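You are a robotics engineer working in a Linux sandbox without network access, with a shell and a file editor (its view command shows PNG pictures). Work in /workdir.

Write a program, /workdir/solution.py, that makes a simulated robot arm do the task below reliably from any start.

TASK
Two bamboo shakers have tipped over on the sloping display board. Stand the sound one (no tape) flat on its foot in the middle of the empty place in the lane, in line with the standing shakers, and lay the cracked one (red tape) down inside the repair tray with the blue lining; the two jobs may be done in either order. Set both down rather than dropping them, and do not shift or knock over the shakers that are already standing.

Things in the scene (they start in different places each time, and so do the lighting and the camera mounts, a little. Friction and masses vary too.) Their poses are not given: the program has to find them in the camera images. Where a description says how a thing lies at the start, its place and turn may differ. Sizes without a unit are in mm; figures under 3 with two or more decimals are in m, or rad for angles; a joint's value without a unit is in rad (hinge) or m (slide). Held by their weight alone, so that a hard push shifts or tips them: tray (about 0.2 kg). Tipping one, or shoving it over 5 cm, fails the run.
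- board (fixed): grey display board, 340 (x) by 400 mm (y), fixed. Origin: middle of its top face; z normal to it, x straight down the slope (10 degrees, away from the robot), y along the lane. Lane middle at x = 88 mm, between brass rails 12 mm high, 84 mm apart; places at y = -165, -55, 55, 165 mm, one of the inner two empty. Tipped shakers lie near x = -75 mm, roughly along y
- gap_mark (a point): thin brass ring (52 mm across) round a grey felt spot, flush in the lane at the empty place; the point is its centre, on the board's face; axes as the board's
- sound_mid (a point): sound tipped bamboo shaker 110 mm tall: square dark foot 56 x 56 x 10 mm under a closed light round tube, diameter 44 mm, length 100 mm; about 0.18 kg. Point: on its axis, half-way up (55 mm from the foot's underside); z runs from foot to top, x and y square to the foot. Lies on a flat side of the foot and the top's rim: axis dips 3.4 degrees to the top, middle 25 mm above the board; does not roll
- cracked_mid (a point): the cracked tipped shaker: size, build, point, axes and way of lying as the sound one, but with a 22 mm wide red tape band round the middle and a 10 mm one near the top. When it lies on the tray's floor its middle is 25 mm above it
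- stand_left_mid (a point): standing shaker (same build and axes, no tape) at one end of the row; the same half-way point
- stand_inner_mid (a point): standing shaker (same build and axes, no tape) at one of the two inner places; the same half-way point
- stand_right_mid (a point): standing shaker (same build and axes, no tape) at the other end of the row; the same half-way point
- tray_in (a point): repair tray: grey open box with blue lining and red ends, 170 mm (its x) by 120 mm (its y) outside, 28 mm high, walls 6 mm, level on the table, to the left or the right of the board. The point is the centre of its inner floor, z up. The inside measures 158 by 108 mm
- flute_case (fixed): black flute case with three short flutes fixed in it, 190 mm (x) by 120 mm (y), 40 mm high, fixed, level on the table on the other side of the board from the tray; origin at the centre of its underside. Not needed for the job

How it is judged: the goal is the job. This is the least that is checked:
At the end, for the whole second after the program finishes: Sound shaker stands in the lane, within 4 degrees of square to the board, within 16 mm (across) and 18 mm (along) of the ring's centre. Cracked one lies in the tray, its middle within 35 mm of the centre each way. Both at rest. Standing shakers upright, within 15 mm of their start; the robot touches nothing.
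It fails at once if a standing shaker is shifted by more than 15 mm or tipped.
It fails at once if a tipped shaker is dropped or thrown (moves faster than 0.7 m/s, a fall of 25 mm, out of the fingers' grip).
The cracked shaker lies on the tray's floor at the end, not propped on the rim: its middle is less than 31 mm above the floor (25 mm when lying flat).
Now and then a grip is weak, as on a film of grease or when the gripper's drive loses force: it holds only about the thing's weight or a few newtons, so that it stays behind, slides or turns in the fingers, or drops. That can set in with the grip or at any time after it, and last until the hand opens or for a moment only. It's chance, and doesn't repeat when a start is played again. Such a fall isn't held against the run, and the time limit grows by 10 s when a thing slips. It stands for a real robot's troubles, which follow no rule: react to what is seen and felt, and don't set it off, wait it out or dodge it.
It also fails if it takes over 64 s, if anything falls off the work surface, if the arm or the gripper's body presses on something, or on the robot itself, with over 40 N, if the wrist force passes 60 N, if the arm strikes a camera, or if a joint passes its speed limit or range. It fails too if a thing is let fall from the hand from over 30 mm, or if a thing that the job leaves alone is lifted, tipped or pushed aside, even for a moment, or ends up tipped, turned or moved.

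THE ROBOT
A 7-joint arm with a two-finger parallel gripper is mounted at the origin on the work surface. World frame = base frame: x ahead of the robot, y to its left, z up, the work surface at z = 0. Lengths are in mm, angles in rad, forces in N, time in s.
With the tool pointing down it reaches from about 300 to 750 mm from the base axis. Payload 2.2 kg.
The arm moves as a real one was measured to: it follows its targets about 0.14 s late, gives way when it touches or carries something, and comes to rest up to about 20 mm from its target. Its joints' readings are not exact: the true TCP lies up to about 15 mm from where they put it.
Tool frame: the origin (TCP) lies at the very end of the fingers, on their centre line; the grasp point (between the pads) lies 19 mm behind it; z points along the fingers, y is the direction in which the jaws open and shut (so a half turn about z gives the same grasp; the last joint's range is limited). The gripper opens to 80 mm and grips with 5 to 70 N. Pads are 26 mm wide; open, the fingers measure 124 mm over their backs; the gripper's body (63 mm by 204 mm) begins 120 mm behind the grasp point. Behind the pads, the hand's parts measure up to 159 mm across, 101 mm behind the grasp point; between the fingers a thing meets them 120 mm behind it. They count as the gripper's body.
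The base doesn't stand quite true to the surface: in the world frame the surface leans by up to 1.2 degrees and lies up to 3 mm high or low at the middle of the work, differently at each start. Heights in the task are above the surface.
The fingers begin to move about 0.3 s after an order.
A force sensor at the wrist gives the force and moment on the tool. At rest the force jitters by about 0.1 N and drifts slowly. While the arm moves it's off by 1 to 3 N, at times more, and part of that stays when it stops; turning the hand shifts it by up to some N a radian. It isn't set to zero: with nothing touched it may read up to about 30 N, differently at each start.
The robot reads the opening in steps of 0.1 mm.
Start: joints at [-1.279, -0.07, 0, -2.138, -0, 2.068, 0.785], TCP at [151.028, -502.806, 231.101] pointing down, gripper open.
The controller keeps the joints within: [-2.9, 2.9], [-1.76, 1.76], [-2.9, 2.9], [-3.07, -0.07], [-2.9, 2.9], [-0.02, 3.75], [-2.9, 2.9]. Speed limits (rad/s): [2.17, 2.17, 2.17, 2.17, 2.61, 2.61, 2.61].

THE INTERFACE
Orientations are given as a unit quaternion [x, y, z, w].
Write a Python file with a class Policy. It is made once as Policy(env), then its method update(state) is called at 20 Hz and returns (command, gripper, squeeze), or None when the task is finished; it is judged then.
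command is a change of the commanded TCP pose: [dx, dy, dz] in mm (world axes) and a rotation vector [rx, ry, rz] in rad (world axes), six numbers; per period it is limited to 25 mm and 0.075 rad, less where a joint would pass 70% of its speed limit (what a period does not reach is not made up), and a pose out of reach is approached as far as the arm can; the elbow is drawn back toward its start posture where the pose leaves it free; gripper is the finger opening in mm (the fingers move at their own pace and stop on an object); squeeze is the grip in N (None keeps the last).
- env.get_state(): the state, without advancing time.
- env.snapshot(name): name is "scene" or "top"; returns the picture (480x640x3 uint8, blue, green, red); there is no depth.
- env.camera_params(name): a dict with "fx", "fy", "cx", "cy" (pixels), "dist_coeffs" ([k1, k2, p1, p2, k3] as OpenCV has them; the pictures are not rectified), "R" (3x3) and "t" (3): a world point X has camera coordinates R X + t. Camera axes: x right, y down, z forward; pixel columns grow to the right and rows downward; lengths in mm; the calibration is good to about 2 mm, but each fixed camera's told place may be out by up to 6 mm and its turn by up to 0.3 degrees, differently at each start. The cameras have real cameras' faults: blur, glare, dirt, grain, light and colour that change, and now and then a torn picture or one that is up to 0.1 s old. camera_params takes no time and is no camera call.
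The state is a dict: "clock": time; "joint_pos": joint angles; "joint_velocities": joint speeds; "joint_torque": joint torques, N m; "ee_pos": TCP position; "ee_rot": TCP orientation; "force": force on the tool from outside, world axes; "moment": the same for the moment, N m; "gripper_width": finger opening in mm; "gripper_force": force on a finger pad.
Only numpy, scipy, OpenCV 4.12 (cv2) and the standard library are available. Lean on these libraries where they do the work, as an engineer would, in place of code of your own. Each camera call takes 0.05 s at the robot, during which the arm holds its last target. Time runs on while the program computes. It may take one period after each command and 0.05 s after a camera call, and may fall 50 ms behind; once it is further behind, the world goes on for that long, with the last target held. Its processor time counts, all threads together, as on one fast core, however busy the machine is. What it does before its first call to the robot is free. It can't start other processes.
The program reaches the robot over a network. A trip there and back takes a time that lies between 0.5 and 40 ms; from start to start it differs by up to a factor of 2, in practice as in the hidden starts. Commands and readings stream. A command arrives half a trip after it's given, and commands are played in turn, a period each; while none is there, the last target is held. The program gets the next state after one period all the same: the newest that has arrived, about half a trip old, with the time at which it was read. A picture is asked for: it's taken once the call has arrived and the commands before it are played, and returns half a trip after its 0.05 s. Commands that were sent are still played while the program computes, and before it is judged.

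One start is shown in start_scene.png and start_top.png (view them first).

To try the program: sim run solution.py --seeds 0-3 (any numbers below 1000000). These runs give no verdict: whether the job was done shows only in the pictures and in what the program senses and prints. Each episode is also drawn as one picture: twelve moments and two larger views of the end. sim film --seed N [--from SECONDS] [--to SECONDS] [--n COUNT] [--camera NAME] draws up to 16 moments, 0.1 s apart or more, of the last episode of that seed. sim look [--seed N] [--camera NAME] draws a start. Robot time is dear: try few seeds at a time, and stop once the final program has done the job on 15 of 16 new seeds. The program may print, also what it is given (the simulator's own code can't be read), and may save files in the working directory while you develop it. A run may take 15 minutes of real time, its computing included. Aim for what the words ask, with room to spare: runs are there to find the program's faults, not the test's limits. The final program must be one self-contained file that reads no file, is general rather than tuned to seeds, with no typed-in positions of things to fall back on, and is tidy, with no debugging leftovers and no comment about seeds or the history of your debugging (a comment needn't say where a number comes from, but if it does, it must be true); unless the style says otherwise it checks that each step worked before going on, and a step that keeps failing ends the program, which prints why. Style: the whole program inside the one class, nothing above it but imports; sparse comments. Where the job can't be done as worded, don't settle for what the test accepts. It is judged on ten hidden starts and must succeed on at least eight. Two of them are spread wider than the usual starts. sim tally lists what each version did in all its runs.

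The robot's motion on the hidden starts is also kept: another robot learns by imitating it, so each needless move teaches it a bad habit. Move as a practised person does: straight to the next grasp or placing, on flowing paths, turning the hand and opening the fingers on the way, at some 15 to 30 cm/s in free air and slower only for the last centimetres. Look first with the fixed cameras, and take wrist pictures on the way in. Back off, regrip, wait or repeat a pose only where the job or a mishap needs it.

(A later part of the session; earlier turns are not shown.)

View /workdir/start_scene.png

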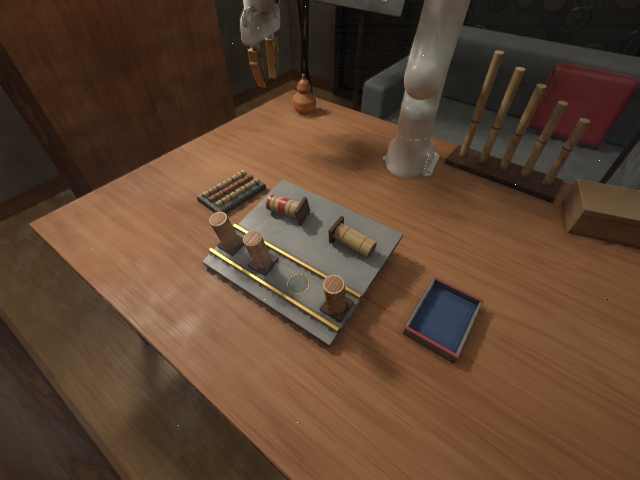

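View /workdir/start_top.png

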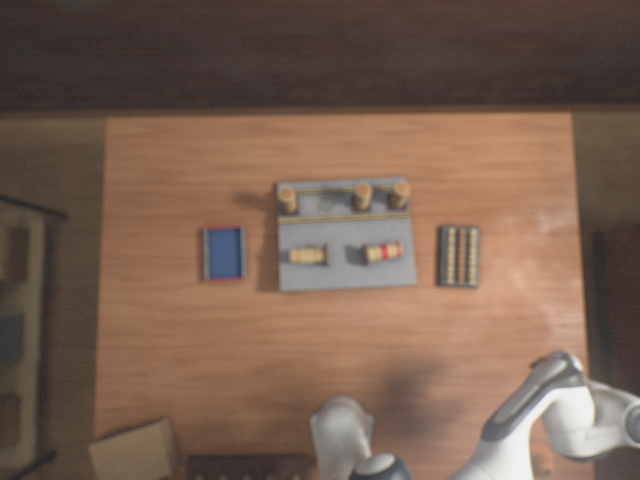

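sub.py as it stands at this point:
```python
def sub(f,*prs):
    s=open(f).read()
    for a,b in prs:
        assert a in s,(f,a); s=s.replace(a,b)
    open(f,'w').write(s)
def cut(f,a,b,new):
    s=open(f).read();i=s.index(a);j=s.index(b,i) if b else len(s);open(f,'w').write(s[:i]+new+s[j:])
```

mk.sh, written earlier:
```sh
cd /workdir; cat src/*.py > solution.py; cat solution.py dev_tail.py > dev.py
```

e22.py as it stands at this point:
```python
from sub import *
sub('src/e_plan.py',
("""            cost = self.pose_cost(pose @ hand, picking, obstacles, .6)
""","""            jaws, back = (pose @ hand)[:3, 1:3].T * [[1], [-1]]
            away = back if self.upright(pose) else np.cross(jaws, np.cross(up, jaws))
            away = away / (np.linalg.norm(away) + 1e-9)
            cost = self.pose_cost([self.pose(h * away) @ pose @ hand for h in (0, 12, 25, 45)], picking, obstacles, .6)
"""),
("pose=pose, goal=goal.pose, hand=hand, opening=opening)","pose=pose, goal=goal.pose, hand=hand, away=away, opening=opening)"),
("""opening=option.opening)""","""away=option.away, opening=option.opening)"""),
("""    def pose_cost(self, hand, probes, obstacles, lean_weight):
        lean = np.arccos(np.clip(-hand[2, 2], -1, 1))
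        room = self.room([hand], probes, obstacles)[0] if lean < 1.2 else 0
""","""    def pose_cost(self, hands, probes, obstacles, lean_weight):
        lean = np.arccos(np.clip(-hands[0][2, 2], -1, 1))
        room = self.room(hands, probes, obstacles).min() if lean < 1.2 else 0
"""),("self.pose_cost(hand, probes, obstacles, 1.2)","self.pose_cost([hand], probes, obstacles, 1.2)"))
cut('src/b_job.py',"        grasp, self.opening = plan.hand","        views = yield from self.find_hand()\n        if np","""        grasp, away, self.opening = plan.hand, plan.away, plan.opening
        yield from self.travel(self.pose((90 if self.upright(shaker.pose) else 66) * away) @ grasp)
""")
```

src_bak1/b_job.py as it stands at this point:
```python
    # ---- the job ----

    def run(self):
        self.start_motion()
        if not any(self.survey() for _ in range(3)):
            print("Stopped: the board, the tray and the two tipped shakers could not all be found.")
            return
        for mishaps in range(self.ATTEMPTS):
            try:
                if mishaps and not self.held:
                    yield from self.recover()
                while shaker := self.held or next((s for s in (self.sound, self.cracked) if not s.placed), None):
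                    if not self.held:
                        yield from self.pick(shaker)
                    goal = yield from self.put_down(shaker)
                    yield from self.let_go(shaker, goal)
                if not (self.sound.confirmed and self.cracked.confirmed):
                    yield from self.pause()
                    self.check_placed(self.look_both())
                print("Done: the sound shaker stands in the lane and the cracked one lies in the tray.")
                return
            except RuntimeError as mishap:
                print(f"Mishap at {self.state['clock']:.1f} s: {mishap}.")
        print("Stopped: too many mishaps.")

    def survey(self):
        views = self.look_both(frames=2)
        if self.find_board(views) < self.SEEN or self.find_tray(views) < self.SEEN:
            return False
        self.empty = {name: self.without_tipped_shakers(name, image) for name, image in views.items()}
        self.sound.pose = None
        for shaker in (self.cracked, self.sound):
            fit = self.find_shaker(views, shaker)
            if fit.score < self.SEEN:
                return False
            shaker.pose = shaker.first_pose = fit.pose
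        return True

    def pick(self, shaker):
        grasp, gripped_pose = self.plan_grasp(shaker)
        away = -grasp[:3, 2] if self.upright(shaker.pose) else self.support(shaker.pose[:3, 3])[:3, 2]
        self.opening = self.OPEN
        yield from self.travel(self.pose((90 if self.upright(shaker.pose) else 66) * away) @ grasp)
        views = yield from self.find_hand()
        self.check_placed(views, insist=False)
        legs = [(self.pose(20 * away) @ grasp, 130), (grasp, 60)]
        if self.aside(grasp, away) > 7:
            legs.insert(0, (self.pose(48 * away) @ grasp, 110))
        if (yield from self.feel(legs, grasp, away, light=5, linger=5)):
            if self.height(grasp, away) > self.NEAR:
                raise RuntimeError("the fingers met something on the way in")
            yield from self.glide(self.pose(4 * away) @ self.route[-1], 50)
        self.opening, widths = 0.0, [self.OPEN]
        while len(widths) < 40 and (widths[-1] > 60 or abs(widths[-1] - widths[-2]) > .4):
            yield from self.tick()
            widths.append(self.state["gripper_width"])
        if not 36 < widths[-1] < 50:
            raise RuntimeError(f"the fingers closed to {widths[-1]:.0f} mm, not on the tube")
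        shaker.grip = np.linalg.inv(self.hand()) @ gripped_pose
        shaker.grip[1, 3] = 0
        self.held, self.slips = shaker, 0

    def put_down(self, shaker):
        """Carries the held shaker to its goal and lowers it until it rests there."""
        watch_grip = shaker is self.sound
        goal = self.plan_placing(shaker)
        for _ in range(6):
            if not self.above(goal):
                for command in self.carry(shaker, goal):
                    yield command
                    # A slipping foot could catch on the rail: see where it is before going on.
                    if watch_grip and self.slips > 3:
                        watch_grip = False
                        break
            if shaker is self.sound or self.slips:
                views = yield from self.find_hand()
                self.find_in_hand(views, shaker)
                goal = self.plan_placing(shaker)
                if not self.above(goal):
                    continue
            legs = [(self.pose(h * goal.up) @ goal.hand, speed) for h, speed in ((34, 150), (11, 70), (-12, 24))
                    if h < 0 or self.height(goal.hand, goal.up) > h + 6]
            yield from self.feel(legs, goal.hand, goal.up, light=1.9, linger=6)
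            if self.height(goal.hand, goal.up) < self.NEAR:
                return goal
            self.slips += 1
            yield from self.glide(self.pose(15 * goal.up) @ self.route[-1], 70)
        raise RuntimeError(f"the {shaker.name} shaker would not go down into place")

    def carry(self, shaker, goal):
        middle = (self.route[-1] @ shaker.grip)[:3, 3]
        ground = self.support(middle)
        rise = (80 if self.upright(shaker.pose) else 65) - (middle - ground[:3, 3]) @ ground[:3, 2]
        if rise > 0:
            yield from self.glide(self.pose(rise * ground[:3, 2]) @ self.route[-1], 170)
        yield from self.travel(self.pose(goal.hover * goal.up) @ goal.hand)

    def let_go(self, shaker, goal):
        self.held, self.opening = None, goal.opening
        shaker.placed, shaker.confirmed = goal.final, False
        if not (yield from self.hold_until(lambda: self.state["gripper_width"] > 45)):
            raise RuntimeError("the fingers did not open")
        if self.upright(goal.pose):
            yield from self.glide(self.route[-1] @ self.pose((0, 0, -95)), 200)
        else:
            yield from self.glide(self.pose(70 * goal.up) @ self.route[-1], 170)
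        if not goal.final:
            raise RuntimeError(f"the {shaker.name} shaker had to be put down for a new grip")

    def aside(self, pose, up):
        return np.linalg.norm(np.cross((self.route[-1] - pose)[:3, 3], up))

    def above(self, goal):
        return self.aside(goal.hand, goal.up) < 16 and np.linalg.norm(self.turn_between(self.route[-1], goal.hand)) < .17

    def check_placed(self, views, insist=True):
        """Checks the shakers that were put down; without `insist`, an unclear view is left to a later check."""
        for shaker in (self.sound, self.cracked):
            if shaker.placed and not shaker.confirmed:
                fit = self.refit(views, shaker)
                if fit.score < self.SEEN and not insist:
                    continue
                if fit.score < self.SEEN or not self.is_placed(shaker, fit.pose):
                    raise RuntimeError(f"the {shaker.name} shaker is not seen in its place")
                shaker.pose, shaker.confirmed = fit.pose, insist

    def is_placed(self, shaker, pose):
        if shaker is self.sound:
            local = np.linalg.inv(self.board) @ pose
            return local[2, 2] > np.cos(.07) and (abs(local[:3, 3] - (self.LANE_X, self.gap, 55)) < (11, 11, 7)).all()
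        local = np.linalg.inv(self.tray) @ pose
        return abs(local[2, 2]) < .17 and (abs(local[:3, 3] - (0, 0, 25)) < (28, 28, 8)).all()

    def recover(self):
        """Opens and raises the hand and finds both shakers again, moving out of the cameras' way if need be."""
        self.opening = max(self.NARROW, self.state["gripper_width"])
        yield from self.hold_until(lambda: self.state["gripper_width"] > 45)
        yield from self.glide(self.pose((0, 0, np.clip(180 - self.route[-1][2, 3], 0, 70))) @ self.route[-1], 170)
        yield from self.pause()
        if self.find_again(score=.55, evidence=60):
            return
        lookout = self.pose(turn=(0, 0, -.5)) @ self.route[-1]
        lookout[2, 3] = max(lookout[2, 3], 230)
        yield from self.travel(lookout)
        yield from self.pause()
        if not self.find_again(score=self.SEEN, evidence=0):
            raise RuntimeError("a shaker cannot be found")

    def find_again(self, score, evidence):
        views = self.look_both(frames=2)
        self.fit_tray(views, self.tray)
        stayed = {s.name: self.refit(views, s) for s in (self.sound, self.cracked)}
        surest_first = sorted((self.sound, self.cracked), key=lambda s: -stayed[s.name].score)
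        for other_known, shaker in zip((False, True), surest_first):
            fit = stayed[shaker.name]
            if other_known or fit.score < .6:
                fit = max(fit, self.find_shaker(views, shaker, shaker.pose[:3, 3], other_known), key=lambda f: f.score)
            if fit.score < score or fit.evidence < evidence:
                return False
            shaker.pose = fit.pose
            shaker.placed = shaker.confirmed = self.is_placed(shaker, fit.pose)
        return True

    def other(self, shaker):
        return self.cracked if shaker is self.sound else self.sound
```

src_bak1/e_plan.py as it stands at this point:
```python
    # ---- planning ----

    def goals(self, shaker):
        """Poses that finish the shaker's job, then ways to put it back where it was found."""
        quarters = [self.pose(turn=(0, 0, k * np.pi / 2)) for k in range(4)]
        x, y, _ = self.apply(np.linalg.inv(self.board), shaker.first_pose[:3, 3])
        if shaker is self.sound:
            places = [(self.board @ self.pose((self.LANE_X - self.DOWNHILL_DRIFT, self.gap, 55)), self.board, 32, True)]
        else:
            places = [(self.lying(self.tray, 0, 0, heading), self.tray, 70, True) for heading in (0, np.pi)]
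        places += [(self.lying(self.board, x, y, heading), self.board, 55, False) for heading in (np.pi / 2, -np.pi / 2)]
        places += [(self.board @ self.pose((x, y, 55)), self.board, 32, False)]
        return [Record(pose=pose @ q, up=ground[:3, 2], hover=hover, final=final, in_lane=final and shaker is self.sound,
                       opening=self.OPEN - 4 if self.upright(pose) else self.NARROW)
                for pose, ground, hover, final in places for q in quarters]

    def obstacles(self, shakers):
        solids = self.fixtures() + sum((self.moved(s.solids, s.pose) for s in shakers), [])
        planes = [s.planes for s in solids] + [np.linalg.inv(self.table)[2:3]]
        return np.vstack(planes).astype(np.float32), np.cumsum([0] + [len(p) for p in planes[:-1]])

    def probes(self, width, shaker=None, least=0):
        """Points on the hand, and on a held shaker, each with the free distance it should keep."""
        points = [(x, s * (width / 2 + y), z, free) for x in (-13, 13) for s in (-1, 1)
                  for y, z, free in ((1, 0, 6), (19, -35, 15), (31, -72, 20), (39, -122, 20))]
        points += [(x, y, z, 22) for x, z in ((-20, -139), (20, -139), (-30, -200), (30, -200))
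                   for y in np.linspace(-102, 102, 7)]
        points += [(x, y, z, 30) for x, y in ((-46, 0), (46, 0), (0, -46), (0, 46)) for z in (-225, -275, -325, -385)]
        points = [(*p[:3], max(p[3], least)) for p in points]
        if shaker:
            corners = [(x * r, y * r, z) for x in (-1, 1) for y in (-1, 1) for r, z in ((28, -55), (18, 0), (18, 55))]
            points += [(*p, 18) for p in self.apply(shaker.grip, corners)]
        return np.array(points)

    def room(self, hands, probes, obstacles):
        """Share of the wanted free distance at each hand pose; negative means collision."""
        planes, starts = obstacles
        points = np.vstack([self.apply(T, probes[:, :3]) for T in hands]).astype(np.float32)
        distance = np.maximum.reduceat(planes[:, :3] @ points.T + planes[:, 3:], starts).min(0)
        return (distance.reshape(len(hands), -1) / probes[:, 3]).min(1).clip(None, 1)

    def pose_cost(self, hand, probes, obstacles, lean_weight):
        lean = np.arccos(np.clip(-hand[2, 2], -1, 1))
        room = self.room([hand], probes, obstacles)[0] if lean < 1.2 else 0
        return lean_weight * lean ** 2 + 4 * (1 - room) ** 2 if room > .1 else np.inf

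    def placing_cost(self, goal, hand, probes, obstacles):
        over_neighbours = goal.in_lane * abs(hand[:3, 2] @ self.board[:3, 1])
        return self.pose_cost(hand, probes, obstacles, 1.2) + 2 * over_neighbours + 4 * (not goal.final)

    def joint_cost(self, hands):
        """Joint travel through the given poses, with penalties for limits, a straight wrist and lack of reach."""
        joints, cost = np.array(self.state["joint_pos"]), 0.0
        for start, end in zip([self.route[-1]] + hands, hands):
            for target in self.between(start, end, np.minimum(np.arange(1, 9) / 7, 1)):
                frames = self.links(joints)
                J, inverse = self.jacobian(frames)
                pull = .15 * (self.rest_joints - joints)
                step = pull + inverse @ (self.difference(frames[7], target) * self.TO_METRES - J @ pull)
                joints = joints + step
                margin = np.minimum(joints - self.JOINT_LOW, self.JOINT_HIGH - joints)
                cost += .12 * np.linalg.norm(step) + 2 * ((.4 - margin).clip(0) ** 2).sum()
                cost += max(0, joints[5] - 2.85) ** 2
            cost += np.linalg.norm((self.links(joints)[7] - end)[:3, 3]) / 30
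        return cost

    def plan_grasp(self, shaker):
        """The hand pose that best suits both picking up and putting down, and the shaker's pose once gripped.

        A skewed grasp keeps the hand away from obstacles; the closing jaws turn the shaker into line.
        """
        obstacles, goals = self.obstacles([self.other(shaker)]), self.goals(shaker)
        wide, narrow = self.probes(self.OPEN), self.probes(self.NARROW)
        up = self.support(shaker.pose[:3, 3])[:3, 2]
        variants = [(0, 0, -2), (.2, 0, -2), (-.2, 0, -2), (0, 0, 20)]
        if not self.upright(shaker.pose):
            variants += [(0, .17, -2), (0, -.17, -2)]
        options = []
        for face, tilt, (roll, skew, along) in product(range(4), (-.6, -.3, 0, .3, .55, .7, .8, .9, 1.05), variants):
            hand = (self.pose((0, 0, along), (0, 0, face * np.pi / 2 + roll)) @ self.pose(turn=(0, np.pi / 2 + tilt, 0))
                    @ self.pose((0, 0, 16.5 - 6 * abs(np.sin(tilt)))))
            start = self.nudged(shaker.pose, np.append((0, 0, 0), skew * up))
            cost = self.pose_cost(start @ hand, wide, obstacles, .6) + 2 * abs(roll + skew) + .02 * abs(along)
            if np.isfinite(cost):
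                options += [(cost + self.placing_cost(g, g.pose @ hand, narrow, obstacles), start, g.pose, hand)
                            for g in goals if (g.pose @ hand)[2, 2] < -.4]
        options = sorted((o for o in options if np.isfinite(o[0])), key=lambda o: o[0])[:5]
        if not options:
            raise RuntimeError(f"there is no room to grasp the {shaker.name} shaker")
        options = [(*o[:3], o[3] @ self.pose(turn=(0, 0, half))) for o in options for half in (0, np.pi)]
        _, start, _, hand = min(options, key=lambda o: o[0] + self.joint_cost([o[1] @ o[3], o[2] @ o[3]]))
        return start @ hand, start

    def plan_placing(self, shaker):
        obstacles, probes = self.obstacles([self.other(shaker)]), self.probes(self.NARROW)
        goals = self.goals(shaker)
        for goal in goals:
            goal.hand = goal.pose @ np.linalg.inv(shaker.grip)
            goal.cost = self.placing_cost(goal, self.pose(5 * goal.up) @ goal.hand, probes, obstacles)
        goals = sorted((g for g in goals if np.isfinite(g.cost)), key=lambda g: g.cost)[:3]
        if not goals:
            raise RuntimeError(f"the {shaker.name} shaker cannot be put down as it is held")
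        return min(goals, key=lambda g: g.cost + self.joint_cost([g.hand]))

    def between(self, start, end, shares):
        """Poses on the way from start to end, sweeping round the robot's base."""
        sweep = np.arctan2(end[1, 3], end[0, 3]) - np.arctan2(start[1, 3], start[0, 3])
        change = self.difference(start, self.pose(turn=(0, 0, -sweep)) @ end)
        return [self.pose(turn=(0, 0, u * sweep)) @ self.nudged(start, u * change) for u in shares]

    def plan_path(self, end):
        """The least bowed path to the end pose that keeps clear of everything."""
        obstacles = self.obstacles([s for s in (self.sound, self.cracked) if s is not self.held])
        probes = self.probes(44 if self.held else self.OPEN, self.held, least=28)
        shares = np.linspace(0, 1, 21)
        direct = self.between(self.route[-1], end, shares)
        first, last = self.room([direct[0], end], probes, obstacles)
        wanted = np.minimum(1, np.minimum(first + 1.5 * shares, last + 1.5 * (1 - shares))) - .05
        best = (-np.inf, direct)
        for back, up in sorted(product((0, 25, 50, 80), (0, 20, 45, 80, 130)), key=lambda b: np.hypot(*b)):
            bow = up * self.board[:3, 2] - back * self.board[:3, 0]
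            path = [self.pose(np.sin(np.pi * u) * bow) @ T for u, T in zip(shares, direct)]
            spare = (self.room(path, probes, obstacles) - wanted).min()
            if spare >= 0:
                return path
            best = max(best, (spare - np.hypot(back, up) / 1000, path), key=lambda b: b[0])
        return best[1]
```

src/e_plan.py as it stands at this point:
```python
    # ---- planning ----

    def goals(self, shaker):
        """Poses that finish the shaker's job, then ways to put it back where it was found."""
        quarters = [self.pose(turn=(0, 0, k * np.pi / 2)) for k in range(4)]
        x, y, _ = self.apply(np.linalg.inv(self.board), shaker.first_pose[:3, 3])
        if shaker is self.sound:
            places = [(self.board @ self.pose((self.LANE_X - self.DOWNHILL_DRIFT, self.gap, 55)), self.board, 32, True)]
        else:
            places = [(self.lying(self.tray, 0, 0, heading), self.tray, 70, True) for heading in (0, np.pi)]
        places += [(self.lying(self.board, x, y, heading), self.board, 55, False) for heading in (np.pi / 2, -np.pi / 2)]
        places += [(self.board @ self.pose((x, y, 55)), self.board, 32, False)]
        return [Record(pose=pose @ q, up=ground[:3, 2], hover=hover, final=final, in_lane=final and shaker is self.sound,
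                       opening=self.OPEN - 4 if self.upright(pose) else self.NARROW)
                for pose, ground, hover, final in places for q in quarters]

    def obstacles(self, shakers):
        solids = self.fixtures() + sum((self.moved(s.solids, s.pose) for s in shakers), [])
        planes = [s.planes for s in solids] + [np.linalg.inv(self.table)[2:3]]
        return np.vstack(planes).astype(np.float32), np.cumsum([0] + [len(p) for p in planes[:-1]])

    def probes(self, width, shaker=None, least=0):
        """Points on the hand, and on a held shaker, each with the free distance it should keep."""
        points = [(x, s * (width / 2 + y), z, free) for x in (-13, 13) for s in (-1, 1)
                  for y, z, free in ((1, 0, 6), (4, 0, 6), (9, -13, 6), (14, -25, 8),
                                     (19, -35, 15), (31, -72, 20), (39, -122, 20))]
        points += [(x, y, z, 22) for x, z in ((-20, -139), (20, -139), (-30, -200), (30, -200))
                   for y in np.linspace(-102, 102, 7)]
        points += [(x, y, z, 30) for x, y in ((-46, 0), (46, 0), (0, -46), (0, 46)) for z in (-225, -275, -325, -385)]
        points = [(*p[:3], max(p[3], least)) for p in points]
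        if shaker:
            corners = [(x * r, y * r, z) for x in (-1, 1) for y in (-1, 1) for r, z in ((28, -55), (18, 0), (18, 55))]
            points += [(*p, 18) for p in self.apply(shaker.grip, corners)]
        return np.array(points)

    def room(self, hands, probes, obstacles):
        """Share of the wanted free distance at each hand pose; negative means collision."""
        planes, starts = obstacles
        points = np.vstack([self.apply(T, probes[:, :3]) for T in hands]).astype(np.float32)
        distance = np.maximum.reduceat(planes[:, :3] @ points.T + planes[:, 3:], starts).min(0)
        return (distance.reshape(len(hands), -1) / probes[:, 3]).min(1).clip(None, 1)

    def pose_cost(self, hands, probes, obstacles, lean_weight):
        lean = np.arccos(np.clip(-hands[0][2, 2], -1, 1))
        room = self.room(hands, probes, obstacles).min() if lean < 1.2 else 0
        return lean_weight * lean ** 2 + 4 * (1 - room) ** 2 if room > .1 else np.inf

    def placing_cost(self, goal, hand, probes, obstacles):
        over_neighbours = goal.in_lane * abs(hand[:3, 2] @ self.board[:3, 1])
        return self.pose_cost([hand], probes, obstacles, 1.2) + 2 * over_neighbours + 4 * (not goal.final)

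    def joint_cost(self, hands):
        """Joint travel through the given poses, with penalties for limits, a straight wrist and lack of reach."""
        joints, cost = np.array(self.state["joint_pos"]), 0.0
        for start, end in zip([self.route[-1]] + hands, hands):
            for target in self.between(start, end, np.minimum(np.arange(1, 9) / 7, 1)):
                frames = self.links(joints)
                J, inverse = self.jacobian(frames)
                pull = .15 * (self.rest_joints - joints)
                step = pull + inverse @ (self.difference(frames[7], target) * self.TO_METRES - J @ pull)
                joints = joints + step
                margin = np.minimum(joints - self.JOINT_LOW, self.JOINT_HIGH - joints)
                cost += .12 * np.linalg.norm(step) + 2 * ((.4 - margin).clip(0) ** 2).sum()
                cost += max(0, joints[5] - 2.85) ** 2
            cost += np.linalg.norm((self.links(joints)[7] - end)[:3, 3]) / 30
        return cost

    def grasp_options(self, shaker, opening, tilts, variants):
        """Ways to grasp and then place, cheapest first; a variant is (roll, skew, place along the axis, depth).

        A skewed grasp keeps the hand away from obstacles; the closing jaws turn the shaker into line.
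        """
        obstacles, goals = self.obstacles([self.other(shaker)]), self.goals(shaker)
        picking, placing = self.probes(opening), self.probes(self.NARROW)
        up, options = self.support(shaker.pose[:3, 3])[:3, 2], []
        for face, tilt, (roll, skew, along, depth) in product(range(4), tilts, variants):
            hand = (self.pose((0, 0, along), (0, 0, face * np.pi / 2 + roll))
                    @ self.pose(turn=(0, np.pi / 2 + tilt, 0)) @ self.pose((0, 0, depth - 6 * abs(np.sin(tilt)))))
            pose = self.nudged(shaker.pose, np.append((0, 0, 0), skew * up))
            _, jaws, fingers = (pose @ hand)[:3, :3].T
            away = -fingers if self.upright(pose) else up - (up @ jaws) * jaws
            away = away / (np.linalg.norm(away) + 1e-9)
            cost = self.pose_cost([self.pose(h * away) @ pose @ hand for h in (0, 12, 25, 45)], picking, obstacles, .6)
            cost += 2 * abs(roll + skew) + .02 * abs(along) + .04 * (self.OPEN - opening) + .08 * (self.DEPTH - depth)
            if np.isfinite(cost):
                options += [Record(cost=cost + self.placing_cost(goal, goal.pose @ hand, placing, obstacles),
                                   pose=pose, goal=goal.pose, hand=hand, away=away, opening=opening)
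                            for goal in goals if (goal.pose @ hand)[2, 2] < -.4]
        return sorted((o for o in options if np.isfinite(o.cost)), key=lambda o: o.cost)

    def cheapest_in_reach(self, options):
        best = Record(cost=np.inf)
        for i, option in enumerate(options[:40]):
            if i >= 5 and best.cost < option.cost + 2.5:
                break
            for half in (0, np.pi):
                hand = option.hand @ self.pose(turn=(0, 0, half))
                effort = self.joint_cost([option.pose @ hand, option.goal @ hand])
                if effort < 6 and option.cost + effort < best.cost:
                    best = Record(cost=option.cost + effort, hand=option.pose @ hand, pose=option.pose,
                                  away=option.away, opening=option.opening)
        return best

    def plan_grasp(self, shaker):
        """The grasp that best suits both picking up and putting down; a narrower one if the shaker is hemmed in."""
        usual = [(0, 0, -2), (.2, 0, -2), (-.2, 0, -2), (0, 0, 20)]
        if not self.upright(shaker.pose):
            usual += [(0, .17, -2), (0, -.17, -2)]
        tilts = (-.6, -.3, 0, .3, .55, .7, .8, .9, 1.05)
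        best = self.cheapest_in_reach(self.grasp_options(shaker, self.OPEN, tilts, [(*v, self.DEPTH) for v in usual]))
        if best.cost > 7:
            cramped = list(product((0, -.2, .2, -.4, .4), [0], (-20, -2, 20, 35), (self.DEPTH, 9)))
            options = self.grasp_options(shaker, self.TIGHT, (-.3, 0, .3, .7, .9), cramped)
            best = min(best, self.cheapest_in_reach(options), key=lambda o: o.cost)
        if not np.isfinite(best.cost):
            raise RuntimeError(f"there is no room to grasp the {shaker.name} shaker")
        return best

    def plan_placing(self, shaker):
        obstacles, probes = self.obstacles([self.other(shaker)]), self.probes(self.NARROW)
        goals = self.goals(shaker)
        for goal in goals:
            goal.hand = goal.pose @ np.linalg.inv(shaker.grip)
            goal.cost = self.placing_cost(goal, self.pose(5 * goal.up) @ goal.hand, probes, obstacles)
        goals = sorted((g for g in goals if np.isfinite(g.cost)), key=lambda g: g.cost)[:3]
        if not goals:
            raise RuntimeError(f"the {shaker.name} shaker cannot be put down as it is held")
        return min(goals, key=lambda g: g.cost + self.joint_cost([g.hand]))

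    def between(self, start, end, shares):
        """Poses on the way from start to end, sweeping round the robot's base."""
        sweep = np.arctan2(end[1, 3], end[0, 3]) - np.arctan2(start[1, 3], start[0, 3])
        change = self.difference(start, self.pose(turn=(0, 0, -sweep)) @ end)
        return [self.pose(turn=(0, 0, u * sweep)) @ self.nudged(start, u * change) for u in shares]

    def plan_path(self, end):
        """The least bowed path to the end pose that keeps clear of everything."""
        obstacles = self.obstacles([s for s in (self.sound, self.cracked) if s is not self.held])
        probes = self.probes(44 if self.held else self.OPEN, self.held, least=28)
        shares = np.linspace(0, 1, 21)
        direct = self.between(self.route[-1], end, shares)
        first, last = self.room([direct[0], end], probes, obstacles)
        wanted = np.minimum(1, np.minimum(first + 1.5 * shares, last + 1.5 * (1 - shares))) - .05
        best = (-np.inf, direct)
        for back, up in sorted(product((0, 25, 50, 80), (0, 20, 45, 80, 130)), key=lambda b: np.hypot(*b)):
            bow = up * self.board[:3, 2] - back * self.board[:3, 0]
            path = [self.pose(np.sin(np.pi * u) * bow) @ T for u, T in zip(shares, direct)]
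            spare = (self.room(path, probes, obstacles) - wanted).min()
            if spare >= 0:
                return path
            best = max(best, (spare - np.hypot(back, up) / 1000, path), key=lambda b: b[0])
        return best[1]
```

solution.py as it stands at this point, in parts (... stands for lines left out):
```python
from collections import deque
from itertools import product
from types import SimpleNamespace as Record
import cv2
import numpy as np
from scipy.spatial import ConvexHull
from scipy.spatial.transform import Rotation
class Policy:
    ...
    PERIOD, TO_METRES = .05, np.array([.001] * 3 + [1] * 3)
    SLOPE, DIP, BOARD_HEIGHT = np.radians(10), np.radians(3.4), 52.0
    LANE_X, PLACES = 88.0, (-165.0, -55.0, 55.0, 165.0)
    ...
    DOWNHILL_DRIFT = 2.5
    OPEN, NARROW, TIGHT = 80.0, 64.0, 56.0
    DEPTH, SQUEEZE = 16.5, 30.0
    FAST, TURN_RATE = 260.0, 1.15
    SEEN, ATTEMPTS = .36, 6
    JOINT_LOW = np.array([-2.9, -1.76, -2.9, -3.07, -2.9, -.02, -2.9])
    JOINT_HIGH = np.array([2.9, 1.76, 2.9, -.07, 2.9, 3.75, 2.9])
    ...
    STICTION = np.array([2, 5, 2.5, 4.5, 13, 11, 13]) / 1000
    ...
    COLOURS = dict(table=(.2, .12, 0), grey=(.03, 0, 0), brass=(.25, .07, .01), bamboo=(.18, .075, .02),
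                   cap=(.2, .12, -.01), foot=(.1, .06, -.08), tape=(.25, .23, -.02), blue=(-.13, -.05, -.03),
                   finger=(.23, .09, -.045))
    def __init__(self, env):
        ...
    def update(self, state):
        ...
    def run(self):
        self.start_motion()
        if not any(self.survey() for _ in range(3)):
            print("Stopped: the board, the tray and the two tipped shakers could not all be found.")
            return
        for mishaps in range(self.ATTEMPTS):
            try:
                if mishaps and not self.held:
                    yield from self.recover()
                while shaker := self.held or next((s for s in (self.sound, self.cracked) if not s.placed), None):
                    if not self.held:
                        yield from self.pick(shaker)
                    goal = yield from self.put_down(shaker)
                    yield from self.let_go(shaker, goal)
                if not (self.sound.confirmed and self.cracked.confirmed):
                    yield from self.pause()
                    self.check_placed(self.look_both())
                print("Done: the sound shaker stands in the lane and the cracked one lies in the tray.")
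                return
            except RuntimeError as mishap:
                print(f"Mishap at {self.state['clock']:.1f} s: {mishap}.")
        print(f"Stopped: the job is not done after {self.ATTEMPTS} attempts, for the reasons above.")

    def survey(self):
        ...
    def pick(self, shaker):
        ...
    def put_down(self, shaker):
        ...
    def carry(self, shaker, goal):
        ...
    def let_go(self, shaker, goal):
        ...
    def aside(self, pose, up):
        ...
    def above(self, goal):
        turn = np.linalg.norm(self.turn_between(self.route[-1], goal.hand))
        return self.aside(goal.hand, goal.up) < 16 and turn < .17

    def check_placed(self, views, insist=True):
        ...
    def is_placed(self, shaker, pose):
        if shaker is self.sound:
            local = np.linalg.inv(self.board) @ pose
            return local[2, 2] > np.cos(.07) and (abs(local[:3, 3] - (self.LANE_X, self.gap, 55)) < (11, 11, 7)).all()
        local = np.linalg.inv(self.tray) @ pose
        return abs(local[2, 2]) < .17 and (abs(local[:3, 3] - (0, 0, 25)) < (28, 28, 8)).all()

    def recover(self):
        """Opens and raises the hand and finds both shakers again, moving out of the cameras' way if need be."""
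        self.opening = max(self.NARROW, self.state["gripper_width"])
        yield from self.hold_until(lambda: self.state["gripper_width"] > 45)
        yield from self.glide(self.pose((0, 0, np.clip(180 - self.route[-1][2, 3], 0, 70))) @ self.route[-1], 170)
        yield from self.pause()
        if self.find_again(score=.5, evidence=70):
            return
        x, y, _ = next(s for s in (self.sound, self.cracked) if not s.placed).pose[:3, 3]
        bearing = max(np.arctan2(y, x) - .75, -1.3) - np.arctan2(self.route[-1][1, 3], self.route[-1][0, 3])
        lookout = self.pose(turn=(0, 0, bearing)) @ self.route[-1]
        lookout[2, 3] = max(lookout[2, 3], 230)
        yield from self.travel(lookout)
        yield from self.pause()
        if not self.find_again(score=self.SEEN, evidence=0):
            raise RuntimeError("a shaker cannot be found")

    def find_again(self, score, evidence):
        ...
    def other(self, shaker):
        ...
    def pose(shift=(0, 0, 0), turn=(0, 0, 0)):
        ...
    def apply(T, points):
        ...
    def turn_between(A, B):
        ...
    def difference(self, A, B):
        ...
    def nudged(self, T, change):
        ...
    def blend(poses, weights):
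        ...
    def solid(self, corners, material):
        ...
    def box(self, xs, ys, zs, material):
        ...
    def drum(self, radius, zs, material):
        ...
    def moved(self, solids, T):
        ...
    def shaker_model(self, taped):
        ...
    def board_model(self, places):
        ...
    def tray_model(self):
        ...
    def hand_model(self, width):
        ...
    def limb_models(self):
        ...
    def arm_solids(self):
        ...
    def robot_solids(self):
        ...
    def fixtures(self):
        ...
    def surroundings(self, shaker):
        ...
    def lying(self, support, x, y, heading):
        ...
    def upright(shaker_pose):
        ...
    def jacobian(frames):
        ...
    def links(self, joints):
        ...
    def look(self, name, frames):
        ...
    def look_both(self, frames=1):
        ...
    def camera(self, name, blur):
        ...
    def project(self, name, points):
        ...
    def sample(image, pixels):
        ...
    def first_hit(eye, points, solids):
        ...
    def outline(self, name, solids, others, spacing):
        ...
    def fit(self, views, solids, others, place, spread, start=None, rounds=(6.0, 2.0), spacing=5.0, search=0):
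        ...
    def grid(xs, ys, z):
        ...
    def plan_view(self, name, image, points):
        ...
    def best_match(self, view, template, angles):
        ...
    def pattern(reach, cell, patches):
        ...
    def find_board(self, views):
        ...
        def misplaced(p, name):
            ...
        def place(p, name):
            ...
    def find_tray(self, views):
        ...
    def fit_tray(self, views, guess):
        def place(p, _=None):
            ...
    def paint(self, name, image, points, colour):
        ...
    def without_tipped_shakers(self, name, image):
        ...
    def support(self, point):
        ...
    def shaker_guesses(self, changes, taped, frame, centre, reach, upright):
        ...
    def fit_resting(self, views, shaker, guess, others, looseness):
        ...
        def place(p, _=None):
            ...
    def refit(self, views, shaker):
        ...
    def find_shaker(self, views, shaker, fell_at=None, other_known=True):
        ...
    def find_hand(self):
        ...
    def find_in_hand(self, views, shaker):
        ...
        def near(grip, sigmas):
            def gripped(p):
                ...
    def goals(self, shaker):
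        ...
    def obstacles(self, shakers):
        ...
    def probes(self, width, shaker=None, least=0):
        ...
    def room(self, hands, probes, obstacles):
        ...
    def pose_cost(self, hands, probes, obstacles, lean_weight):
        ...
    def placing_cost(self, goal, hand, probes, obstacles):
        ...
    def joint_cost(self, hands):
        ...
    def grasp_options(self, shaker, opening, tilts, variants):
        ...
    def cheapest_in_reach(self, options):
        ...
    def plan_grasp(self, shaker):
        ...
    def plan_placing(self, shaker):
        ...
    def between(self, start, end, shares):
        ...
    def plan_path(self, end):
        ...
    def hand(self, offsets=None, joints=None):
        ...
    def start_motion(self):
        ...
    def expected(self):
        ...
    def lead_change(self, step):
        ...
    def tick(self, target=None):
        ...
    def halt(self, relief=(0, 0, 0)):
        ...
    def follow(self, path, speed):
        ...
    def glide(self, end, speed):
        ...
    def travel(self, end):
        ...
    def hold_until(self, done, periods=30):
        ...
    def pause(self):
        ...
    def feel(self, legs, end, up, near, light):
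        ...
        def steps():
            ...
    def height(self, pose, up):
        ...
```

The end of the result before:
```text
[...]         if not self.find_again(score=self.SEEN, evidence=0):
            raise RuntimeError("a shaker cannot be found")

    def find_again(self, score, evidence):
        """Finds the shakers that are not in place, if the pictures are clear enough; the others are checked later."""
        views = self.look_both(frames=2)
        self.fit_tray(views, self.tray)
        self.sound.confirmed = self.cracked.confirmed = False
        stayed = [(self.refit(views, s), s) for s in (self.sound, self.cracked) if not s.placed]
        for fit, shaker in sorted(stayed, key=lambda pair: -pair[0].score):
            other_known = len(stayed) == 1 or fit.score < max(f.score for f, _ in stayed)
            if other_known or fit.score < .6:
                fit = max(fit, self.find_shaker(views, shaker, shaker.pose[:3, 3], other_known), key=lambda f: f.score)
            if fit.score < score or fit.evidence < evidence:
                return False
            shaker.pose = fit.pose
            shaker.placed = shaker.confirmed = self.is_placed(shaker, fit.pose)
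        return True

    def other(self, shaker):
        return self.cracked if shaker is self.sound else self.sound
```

```bash
cd /workdir && cat > e25.py <<'EOF'
from sub import *
sub('src/b_job.py',("< (28, 28, 8)","< (23, 26, 10)"),("and finds both shakers again","and finds the shakers again"))
sub('src/e_plan.py',
("""        places += [(self.lying(self.board, x, y, heading), self.board, 55, False) for heading in (np.pi / 2, -np.pi / 2)]
""","""        places += [(self.lying(self.board, x, y, way * np.pi / 2), self.board, 55, False) for way in (1, -1)]
"""),
("""        return [Record(pose=pose @ q, up=ground[:3, 2], hover=hover, final=final, in_lane=final and shaker is self.sound,
                       opening=self.OPEN - 4 if self.upright(pose) else self.NARROW)
""","""        return [Record(pose=pose @ q, up=ground[:3, 2], hover=hover, final=final,
                       in_lane=final and shaker is self.sound,
                       opening=self.OPEN - 4 if self.upright(pose) else self.NARROW)
"""),
("""            away = -fingers if""","""            if fingers[2] > -.4:
                continue
            away = -fingers if"""))
EOF
python3 e25.py; sh mk.sh; OMP_NUM_THREADS=1 python3 t8.py | grep -e sound -e cracked | head -6
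(cat dev.py; cat <<'EOF'
_D=Policy
class Policy(_D):
    downs=0
    def let_go(s,sh,g):
        s.downs+= sh is s.sound
        yield from super().let_go(sh,g)
    def is_placed(s,sh,p): return super().is_placed(sh,p) and (sh is s.cracked or s.downs>1)
EOF
) > inj_repick.py; sim run inj_repick.py --seeds 306 | grep -v -e printed | cut -c1-170; rm inj_repick.py
```

```text
   skew 0.00 room 1.00   sound [ 0.5   0.   -0.87] [  1.    -0.   -13.03] 0.068 cost 1.4 open 80
   skew 0.00 room 1.00   cracked [1. 0. 0.] [  2.    0.  -16.5] 0.061 cost 0.4 open 80
   skew 0.00 room 1.00   sound [ 0.5   0.   -0.87] [  1.     0.   -13.03] 0.071 cost 1.4 open 80
   skew 0.00 room 1.00   cracked [1. 0. 0.] [  2.    0.  -16.5] 0.064 cost 0.5 open 80
   skew 0.00 room 1.00   sound [ 0.5  -0.   -0.87] [  1.     0.   -13.03] 0.068 cost 1.4 open 80
   skew 0.00 room 1.00   cracked [1. 0. 0.] [  2.    0.  -16.5] 0.061 cost 0.4 open 80
seed 306: ran (32.09 s, 1.02 s of it while the program computed)
  peaks (forces smoothed over 0.04 s; joint_speed as a share of its limit): {'wrist_N': 4.09, 'joint_speed': 0.56}
    0.00 grasp sound axis [ 0.62  0.   -0.78] at [  1.   0. -13.] skew 0.00 cost 2.0 open 80 t 0.07
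    3.76 hand [ -3.6  -1.2 -10.6] step [ -3.6  -1.2 -10.6] 0.69 err [-4.8 -0.4  4.7]
    5.69 gripped 41.5 30.0 [  0.1   0.  -13.9]
    8.69 hand [-5.8  5.4 -9.5] step [-1.1  6.7  2.2] 0.67 err [-2.8  1.8  0.6]
    8.69 inhand [ 0.4 -0.1  2.6] [ 0.7  0.5 -0.2] slips 0 score 0.62 t 0.01
    10.32 down [ 4.2  0.2 -0. ] h 0.7 [-0.1 -0.5  0.2] touch True
    11.28 grasp cracked axis [1. 0. 0.] at [  2.  -0. -16.] skew 0.00 cost 0.6 open 80 t 0.06
    12.93 hand [-6.1  1.7 -6.5] step [-1.  -0.9  2.3] 0.72 err [ 8.  -4.8 -1.1]
    12.93 refit sound [ 3.1  0.1 55.7] [0.   0.01 1.  ] yaw 1 0.66 ev 109
    Mishap at 12.9 s: the sound shaker is not seen in its place.
    14.11 refit sound [ 2.9  0.3 55.8] [-0.    0.01  1.  ] yaw 0 0.67 ev 102
    14.11 refit cracked [  0.5 465.2  85.8] [ 0.17 -0.97 -0.15] yaw -31 0.76 ev 108
    14.11 found sound [90.6 54.4 54.9] [0.   0.01 1.  ] 0.67 ev 101
    14.11 grasp sound axis [ 0.5   0.   -0.87] at [  1.   0. -13.] skew 0.00 cost 0.5 open 80 t 0.11
    16.68 hand [-5.2  5.3 -3.4] step [0.9 1.  3.3] 0.69 err [-8.5 -2.2 -2.3]
    18.91 gripped 41.7 30.0 [ -1.3   0.  -15.4]
    19.31 hand [-4.1  6.3 -4.4] step [ 1.9  0.2 -0.7] 0.64 err [ 3.   0.6 -1.5]
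    19.31 inhand [-0.7  1.1 -2. ] [ 0.  -0.2  0.4] slips 0 score 0.65 t 0.01
    19.99 down [ 5.5 -1.  -0.4] h 0.6 [0.  0.1 0.6] touch True
    20.94 grasp cracked axis [-1.  0.  0.] at [ -2.   0. -16.] skew 0.00 cost 0.6 open 80 t 0.06
    23.14 hand [-3.2  1.8 -4.1] step [ 0.3 -0.9  0.5] 0.70 err [ 3.1  4.1 -2.5]
    23.14 refit sound [ 3.4 -1.6 55.3] [0.01 0.   1.  ] yaw 1 0.64 ev 94
    25.18 gripped 41.4 30.0 [ -1.5   0.  -16.8]
    28.98 down [ 4.2  0.7 -1.2] h -1.2 [ 0.5 -0.8 -0.4] touch True
    30.52 refit sound [ 3.9 -0.9 56. ] [ 0.01 -0.    1.  ] yaw 0 0.66 ev 131
    30.52 refit cracked [ 5.3 -2.8 24. ] [-0.99 -0.01 -0.1 ] yaw -5 0.67 ev 108
    Done: the sound shaker stands in the lane and the cracked one lies in the tray.
    saved 25
seed 306 drawn, picture: /workdir/pics/film_48_306.png
1 run
```

```bash
cd /workdir && cat > e26.py <<'EOF'
from sub import *
sub('src/b_job.py',("""        return self.aside(goal.hand, goal.up) < 16 and turn < .17
""","""        return self.aside(goal.hand, goal.up) < 16 and turn < .17 and self.height(goal.hand, goal.up) > 8
"""),
("""                print("Done: the sound shaker stands in the lane and the cracked one lies in the tray.")
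""","""                print(f"Done: the sound shaker stands {self.off_centre(self.sound)} mm from the ring's centre, "
                      f"the cracked one lies {self.off_centre(self.cracked)} mm from the tray's.")
"""))
cut('src/b_job.py','    def is_placed(','    def recover(','''    def relative_to_place(self, shaker, pose):
        place = (self.board @ self.pose((self.LANE_X, self.gap, 55)) if shaker is self.sound
                 else self.tray @ self.pose((0, 0, 25)))
        return np.linalg.inv(place) @ pose

    def off_centre(self, shaker):
        return round(np.linalg.norm(self.relative_to_place(shaker, shaker.pose)[:2, 3]))

    def is_placed(self, shaker, pose):
        local = self.relative_to_place(shaker, pose)
        if shaker is self.sound:
            return local[2, 2] > np.cos(.07) and (abs(local[:3, 3]) < (11, 11, 7)).all()
        return abs(local[2, 2]) < .17 and (abs(local[:3, 3]) < (23, 26, 10)).all()

''')
EOF
python3 e26.py; sh mk.sh; awk 'length>120' solution.py; md5sum solution.py; sim run solution.py --seeds 400-403
```

```text
7375e4b953dc9142285e1ad0203422d7  solution.py
seed 400: ran (21.99 s, 0.46 s of it while the program computed)
  peaks (forces smoothed over 0.04 s; joint_speed as a share of its limit): {'wrist_N': 2.65, 'joint_speed': 0.42}
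  printed:
    Done: the sound shaker stands 4 mm from the ring's centre, the cracked one lies 1 mm from the tray's.
seed 401: ran (20.95 s, 0.45 s of it while the program computed)
  peaks (forces smoothed over 0.04 s; joint_speed as a share of its limit): {'wrist_N': 3.32, 'joint_speed': 0.53}
  printed:
    Done: the sound shaker stands 3 mm from the ring's centre, the cracked one lies 3 mm from the tray's.
seed 402: ran (21.89 s, 0.44 s of it while the program computed)
  peaks (forces smoothed over 0.04 s; joint_speed as a share of its limit): {'wrist_N': 5.42, 'joint_speed': 0.67}
  printed:
    Done: the sound shaker stands 3 mm from the ring's centre, the cracked one lies 4 mm from the tray's.
seed 403: ran (21.69 s, 0.44 s of it while the program computed)
  peaks (forces smoothed over 0.04 s; joint_speed as a share of its limit): {'wrist_N': 3.27, 'joint_speed': 0.46}
  printed:
    Done: the sound shaker stands 2 mm from the ring's centre, the cracked one lies 6 mm from the tray's.
seed 400 drawn, picture: /workdir/pics/film_52_400.png
seed 401 drawn, picture: /workdir/pics/film_52_401.png
seed 402 drawn, picture: /workdir/pics/film_52_402.png
seed 403 drawn, picture: /workdir/pics/film_52_403.png
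4 run
```

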